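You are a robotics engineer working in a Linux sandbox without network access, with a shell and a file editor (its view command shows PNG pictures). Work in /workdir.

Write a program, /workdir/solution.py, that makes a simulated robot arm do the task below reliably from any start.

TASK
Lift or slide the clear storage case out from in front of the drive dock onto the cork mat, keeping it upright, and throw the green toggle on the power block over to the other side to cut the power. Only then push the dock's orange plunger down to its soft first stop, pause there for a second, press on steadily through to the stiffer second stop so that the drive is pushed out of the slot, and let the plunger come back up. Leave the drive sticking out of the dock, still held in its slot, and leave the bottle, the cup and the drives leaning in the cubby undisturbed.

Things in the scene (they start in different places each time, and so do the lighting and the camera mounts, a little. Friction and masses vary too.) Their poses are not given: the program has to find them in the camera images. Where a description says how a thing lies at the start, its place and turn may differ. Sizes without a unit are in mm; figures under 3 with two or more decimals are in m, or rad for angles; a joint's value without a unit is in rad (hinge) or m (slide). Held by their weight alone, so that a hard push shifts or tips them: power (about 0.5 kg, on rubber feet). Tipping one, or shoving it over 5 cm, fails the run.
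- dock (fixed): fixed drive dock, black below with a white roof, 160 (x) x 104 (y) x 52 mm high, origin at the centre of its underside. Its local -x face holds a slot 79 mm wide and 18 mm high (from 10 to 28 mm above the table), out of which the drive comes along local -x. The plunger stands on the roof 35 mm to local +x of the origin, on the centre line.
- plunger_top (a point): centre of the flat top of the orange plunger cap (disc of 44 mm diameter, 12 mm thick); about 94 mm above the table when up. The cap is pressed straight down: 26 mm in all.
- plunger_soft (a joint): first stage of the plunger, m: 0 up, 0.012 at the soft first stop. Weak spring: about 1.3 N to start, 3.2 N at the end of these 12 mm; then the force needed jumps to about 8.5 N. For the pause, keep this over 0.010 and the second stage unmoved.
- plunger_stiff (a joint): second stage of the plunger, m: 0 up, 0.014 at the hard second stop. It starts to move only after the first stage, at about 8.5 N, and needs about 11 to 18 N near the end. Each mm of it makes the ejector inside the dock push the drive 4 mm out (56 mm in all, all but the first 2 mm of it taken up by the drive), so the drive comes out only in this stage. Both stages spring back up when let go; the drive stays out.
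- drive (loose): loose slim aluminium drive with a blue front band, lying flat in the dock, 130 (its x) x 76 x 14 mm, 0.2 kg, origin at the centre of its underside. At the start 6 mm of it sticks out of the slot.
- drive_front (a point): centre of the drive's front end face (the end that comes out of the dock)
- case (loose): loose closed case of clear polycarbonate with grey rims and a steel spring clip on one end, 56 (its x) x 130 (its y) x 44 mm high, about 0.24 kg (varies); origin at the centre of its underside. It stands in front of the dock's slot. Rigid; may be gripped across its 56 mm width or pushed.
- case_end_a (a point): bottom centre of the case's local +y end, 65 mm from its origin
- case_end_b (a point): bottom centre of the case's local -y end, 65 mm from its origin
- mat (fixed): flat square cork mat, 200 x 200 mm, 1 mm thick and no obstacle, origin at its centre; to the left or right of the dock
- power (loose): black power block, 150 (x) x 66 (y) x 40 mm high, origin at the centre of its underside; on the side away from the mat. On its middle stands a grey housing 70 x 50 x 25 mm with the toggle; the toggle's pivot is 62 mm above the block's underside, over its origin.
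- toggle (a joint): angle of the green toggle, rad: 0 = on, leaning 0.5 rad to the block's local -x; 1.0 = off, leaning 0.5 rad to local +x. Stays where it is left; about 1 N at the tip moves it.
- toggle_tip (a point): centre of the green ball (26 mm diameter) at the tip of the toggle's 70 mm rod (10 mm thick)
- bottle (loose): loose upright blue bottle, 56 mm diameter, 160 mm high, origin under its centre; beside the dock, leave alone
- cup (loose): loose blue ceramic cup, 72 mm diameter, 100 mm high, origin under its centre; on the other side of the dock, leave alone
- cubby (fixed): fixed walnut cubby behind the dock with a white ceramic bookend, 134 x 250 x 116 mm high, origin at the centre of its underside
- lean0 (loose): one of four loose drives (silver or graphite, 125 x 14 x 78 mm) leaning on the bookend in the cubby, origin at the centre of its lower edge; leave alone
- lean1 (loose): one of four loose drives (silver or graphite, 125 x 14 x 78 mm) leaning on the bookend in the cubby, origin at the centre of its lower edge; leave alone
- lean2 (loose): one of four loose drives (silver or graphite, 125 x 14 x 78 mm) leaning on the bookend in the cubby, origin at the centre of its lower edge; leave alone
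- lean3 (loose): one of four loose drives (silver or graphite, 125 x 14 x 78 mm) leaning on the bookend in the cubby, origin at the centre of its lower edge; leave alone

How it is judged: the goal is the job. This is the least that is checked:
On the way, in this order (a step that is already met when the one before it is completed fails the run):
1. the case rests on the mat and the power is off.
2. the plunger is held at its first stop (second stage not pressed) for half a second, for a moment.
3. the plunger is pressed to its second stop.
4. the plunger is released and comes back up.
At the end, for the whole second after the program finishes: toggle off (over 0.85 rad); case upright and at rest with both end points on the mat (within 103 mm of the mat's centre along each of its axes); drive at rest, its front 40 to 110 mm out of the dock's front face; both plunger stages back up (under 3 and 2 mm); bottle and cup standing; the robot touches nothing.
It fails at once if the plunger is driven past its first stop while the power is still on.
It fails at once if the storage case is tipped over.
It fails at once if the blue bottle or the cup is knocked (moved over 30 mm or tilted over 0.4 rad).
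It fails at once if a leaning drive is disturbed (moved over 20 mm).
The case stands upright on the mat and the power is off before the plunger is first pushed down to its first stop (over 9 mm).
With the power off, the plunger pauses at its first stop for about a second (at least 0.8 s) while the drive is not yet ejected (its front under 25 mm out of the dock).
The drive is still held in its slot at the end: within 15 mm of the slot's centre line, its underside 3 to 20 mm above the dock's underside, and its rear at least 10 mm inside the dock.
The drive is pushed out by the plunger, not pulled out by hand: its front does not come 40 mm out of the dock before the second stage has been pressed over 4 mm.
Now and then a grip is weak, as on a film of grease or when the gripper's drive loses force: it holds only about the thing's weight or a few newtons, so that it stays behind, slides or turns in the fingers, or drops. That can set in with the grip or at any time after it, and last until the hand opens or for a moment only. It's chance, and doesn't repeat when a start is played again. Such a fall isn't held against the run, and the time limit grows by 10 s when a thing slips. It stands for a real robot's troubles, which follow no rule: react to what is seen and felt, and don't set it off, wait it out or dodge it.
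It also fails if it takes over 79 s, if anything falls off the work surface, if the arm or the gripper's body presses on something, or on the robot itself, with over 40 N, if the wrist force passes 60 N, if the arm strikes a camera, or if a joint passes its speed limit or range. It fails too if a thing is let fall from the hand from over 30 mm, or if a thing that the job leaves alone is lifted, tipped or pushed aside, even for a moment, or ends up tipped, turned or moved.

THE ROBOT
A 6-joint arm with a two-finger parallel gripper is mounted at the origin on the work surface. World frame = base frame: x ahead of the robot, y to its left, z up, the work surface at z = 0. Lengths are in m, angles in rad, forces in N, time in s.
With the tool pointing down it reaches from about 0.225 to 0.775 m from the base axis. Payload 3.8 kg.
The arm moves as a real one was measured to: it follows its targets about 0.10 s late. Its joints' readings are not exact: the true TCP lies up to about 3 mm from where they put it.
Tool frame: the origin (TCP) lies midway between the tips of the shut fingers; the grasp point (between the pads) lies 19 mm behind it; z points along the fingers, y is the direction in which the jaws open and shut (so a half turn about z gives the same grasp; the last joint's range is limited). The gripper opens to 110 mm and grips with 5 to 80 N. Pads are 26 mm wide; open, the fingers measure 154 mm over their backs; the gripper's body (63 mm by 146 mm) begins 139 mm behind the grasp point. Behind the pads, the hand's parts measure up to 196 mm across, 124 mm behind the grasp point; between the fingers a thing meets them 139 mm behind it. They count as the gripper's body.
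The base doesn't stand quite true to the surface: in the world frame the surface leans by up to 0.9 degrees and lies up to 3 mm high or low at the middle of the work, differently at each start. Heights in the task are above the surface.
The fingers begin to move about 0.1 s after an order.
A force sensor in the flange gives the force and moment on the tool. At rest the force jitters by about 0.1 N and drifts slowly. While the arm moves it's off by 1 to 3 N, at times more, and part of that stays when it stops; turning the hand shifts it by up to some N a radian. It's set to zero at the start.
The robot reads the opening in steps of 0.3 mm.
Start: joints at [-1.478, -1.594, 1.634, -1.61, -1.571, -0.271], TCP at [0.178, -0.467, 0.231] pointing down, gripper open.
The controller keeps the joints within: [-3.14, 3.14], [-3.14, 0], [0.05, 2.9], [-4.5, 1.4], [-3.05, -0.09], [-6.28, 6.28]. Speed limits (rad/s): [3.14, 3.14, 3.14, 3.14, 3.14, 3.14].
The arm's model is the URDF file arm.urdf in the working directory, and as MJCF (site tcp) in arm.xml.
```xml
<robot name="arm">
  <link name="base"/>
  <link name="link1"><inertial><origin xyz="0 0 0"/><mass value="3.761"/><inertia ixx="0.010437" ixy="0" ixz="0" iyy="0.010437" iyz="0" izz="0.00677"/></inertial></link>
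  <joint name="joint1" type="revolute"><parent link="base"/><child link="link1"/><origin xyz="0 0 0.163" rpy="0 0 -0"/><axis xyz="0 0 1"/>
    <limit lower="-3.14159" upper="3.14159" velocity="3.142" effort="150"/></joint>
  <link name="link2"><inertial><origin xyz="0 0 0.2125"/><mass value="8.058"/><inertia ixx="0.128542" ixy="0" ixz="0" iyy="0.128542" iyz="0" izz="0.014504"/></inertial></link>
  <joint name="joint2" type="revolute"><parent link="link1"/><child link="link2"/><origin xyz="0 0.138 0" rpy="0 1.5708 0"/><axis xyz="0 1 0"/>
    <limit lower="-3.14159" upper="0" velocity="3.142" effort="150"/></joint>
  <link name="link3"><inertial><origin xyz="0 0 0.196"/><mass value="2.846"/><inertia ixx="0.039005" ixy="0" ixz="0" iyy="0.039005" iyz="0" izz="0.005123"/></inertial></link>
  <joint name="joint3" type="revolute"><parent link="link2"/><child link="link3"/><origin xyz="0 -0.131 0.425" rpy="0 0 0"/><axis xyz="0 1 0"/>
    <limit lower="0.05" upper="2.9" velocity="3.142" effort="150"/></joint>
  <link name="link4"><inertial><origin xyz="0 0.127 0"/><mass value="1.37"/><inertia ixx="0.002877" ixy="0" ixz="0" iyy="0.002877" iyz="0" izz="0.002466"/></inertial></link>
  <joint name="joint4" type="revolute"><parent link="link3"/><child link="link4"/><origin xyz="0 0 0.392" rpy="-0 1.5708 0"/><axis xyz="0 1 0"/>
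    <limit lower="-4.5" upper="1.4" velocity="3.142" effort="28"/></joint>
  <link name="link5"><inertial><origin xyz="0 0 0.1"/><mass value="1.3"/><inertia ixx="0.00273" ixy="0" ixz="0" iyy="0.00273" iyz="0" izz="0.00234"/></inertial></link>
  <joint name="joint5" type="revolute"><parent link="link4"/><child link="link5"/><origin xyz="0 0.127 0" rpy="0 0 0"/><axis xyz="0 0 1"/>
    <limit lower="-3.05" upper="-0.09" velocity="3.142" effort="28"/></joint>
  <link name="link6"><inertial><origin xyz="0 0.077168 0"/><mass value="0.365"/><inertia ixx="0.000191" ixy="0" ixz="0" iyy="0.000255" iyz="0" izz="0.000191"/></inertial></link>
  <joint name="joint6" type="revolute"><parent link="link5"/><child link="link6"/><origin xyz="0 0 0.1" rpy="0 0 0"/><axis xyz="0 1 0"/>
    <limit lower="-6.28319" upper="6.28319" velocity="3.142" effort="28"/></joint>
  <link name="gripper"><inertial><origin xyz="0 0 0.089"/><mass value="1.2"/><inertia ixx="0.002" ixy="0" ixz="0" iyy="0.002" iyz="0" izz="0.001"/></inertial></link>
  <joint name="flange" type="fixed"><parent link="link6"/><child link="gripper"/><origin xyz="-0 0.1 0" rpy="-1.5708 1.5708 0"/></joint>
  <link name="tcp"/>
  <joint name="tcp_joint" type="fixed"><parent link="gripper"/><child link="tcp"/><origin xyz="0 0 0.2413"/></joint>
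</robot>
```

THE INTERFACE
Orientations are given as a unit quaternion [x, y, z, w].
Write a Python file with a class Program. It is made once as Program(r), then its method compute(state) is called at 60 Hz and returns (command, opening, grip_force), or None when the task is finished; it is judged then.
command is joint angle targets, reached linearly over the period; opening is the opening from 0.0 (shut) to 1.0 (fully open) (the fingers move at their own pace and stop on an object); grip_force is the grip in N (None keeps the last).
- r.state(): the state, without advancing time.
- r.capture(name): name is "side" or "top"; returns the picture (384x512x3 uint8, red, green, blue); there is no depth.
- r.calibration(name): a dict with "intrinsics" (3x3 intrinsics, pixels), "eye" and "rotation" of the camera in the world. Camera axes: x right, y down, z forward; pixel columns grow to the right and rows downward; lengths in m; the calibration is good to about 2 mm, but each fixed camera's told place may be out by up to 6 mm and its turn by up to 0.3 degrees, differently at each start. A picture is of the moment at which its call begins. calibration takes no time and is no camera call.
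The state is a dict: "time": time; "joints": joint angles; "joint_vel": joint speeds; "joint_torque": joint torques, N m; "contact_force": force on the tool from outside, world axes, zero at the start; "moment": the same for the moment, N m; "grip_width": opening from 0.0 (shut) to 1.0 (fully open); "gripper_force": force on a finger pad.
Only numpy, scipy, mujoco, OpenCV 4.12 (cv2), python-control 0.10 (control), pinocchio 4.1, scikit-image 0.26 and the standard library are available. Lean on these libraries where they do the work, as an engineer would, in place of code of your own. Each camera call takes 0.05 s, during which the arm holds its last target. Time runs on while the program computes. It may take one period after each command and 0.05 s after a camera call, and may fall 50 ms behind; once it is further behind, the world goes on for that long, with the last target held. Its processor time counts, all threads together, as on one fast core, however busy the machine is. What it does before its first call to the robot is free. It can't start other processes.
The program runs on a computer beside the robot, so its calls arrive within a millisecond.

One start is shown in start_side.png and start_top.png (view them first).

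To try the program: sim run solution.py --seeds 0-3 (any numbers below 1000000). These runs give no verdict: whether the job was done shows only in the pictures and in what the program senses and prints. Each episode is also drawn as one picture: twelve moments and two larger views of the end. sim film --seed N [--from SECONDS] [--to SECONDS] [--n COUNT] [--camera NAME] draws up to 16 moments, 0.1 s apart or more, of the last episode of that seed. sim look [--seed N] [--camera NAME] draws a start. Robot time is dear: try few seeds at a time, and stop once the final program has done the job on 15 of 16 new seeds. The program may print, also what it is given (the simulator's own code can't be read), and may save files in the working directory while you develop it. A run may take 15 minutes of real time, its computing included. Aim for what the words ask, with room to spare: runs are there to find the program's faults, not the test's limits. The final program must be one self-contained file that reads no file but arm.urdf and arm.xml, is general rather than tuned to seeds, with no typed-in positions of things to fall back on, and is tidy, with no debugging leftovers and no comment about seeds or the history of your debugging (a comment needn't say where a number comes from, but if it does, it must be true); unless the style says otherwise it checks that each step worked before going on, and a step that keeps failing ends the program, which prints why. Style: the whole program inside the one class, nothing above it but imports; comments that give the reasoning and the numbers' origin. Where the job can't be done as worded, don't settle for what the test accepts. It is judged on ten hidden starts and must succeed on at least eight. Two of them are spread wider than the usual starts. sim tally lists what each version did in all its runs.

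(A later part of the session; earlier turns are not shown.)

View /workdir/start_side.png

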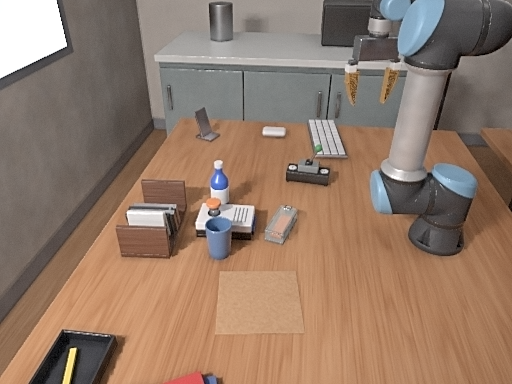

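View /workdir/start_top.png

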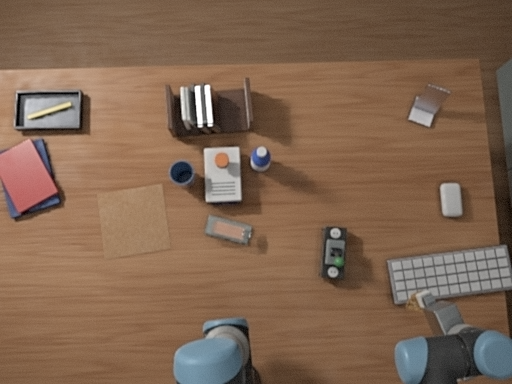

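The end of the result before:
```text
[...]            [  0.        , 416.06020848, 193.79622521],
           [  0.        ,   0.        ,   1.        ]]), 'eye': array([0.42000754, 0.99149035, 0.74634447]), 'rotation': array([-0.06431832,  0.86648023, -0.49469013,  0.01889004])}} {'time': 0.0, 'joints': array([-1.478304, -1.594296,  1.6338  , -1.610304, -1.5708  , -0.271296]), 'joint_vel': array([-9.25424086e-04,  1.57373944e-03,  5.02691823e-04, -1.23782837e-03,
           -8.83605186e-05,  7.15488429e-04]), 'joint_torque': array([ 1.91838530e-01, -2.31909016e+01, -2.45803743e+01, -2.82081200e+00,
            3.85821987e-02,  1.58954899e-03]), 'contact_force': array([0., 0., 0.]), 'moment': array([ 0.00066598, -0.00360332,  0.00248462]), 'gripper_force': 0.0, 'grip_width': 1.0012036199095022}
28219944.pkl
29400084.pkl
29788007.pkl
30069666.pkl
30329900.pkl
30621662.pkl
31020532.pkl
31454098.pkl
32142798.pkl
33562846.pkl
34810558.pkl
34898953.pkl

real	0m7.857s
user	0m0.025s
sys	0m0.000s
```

```bash
cd /workdir; cat > util.py <<'E'
import pickle,re,numpy as np,cv2
from scipy.spatial.transform import Rotation as R
tags=re.findall(r'seed (\d+):.*?printed:\s+(\d+)',open('/workdir/grab.log').read(),re.S)
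def load(s):
    if s<=12:
        return pickle.load(open(f'/workdir/data/{dict(tags)[str(s)]}.pkl','rb'))
    d=load(5)
    for c in('top','side'): d[c]=[cv2.imread(f'/workdir/looks/{c}_{s}.png')[...,::-1].copy()]
    return d
def sheet(ims,n,f):
    ims=list(ims)
    while len(ims)%n: ims.append(ims[0]*0)
    cv2.imwrite(f,np.vstack([np.hstack(ims[i:i+n]) for i in range(0,len(ims),n)]))
def ortho(img,cal,z,res=.002,x=(.15,.85),y=(-.6,.6)):
    X,Y=np.meshgrid(np.arange(x[1],x[0],-res),np.arange(y[1],y[0],-res),indexing='ij')
    P=(np.stack([X,Y,X*0+z],-1)-cal['eye'])@R.from_quat(cal['rotation']).as_matrix()@cal['intrinsics'].T
    return cv2.remap(img,(P[...,0]/P[...,2]).astype('f4'),(P[...,1]/P[...,2]).astype('f4'),cv2.INTER_CUBIC)
E
cp /tmp/grab.log .; python3 -c "
from util import *
a=[];b=[]
for s in range(1,13):
    d=load(s)
    t=np.mean(d['top'],0).astype('f4'); sd=np.mean(d['side'],0).astype('f4')
    print(s,np.std(np.array(d['top'],float),0).mean(),np.std(np.array(d['side'],float),0).mean())
    for im,c,L in((t,'top',a),(sd,'side',b)):
        o=np.log(np.clip(ortho(im,d['cal'][c],0),1,255))
        h=(2*o[...,1]-o[...,0]-o[...,2])
        L.append(np.clip(128+(h-np.median(h))*700,0,255).astype('u1'))
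sheet(a,3,'/tmp/a.png');sheet(b,3,'/tmp/b.png')
"
```

View /tmp/a.png

View /tmp/b.png

```text
1 1.7522516898771925 1.3338109780452223
2 1.9347632629847027 1.2896265732363843
3 1.7787143321108074 1.3828051959441134
4 1.8096633838556129 1.4283684416689337
5 1.8796177073447486 1.377251750952142
6 1.9967608353648751 1.427784343837744
7 1.7839838936742158 1.3030033675198942
8 1.9408857530907215 1.4101118338249625
9 1.8033987281957593 1.3384364757737355
10 1.9348440653534915 1.3889475620975287
11 1.7193925959763041 1.3892323301024119
12 1.771043475186205 1.4091111447342952
```

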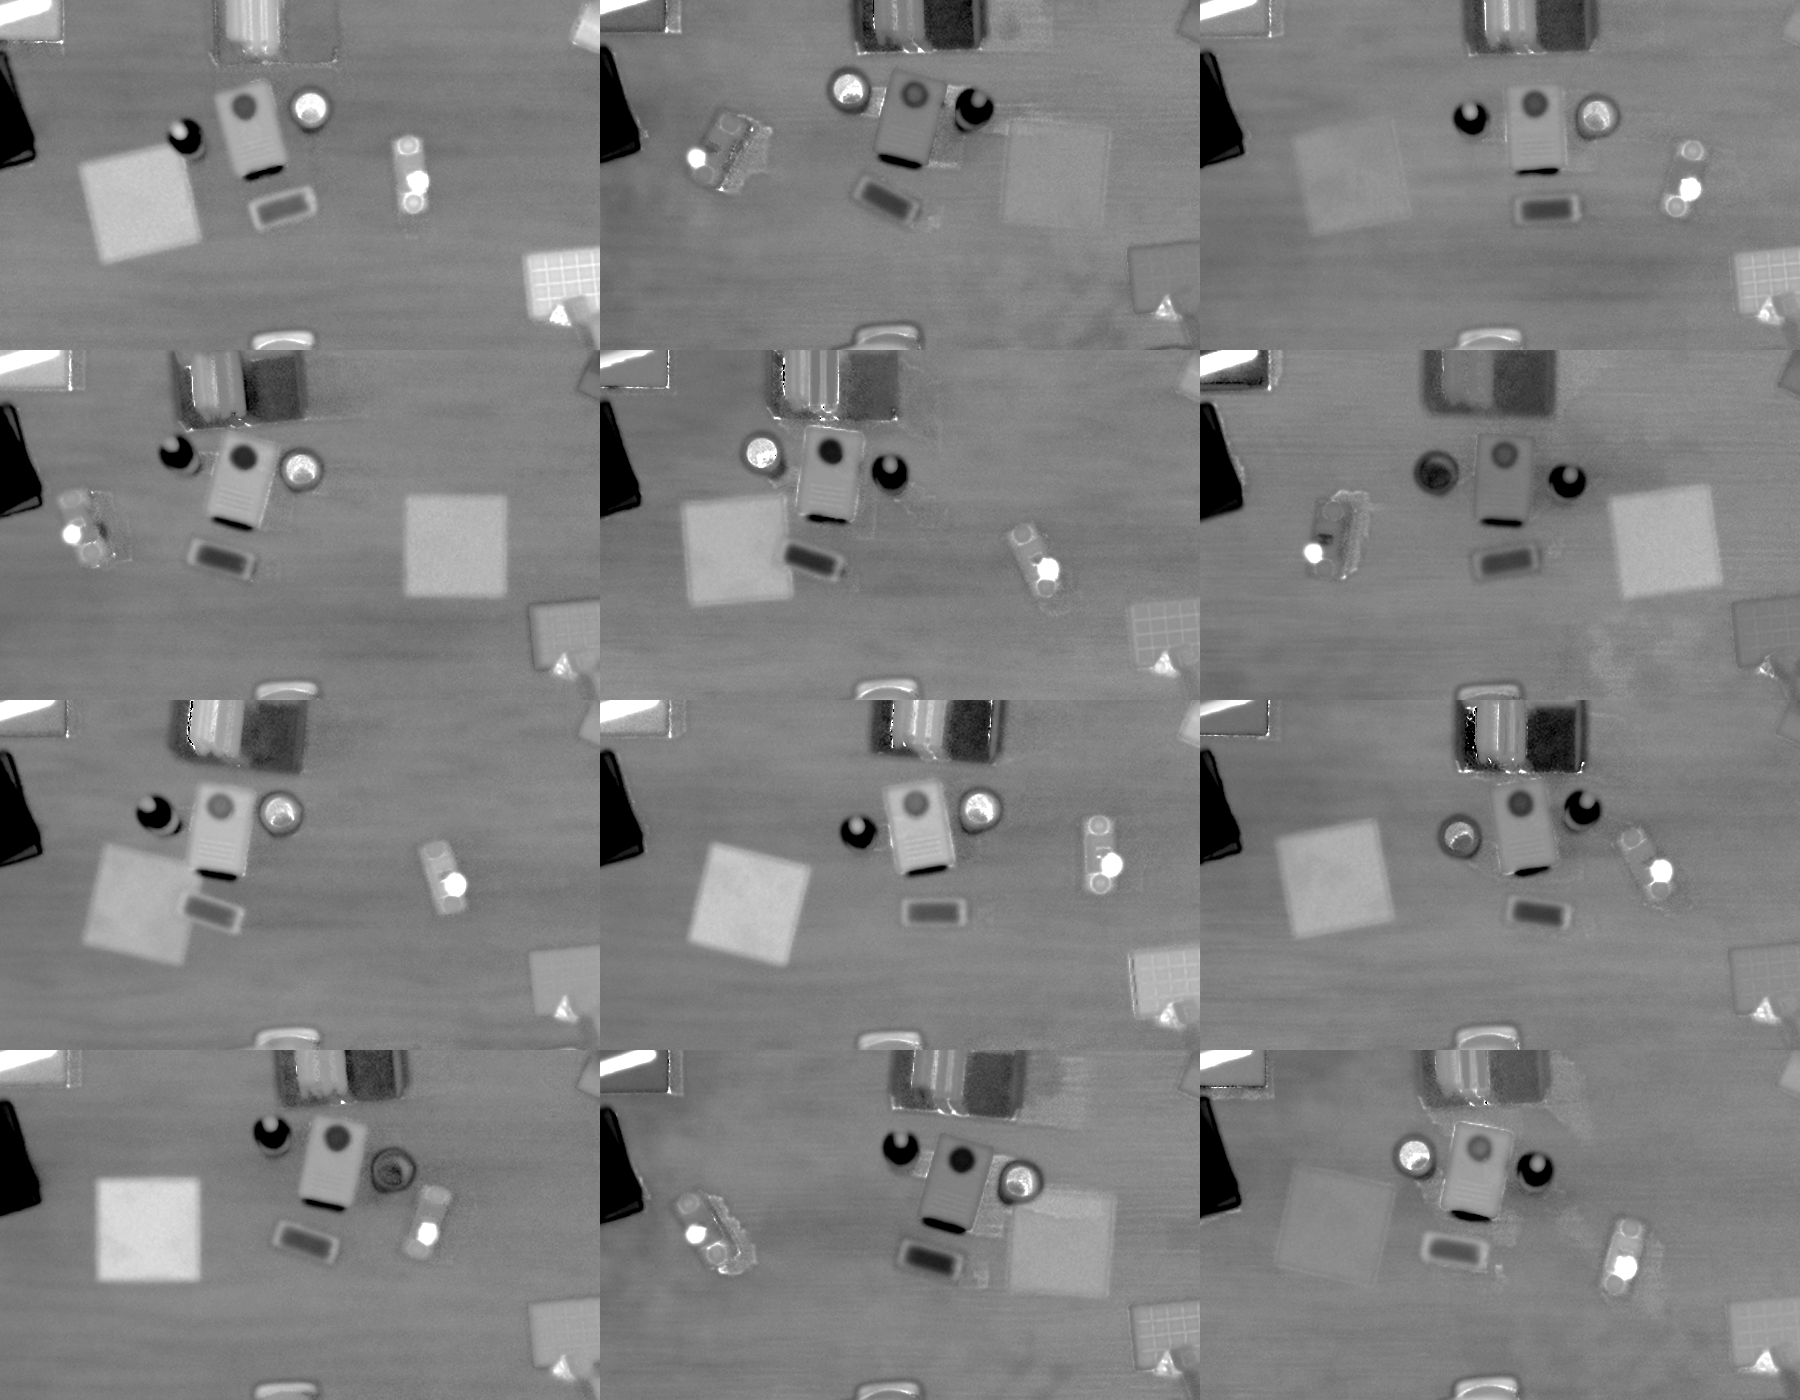

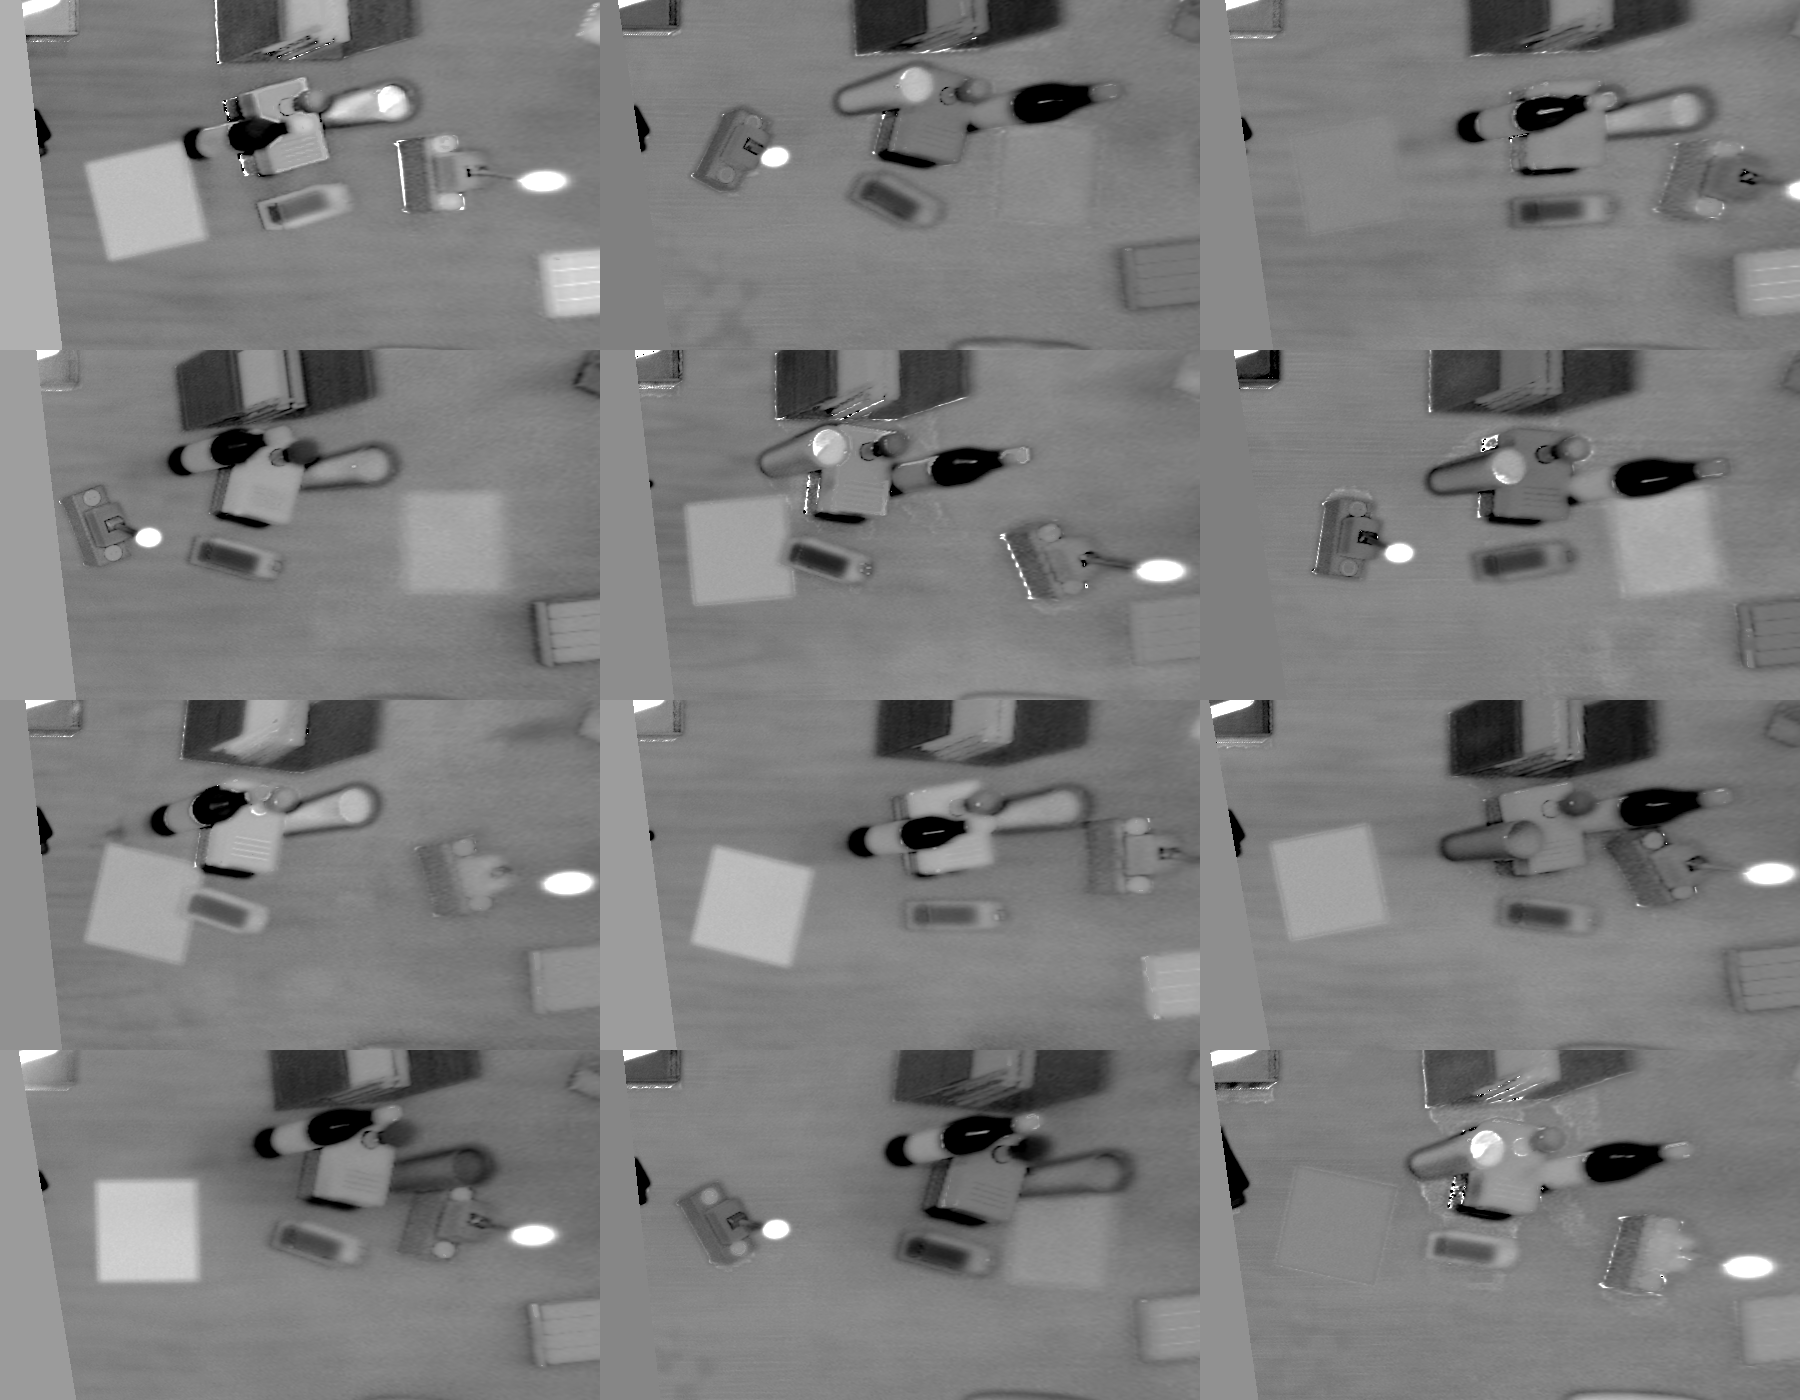

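```bash
cd /workdir; python3 -c "
from util import *
a=[];b=[]
for s in [2,3,11,12,6,9]:
    d=load(s)
    t=np.mean(d['top'],0).astype('f4')
    o=np.log(np.clip(ortho(t,d['cal']['top'],0),1,255))
    L=o.mean(2); S=o[...,0]-o[...,2]
    g=cv2.GaussianBlur(L,(0,0),1)
    gy=np.gradient(g,axis=1); T=cv2.GaussianBlur(abs(gy),(0,0),2)
    a+=[np.clip(128+(L-np.median(L))*300,0,255).astype('u1'),np.clip(128+(S-np.median(S))*200,0,255).astype('u1'),np.clip(T*20000,0,255).astype('u1')]
sheet(a,3,'/tmp/a.png')
for s in range(13,73):
    d=load(s); b.append(d['top'][0][60:300,60:440,::-1])
sheet(b[:30],5,'/tmp/b.png');sheet(b[30:],5,'/tmp/c.png')
"
```

View /tmp/a.png

View /tmp/b.png

View /tmp/c.png

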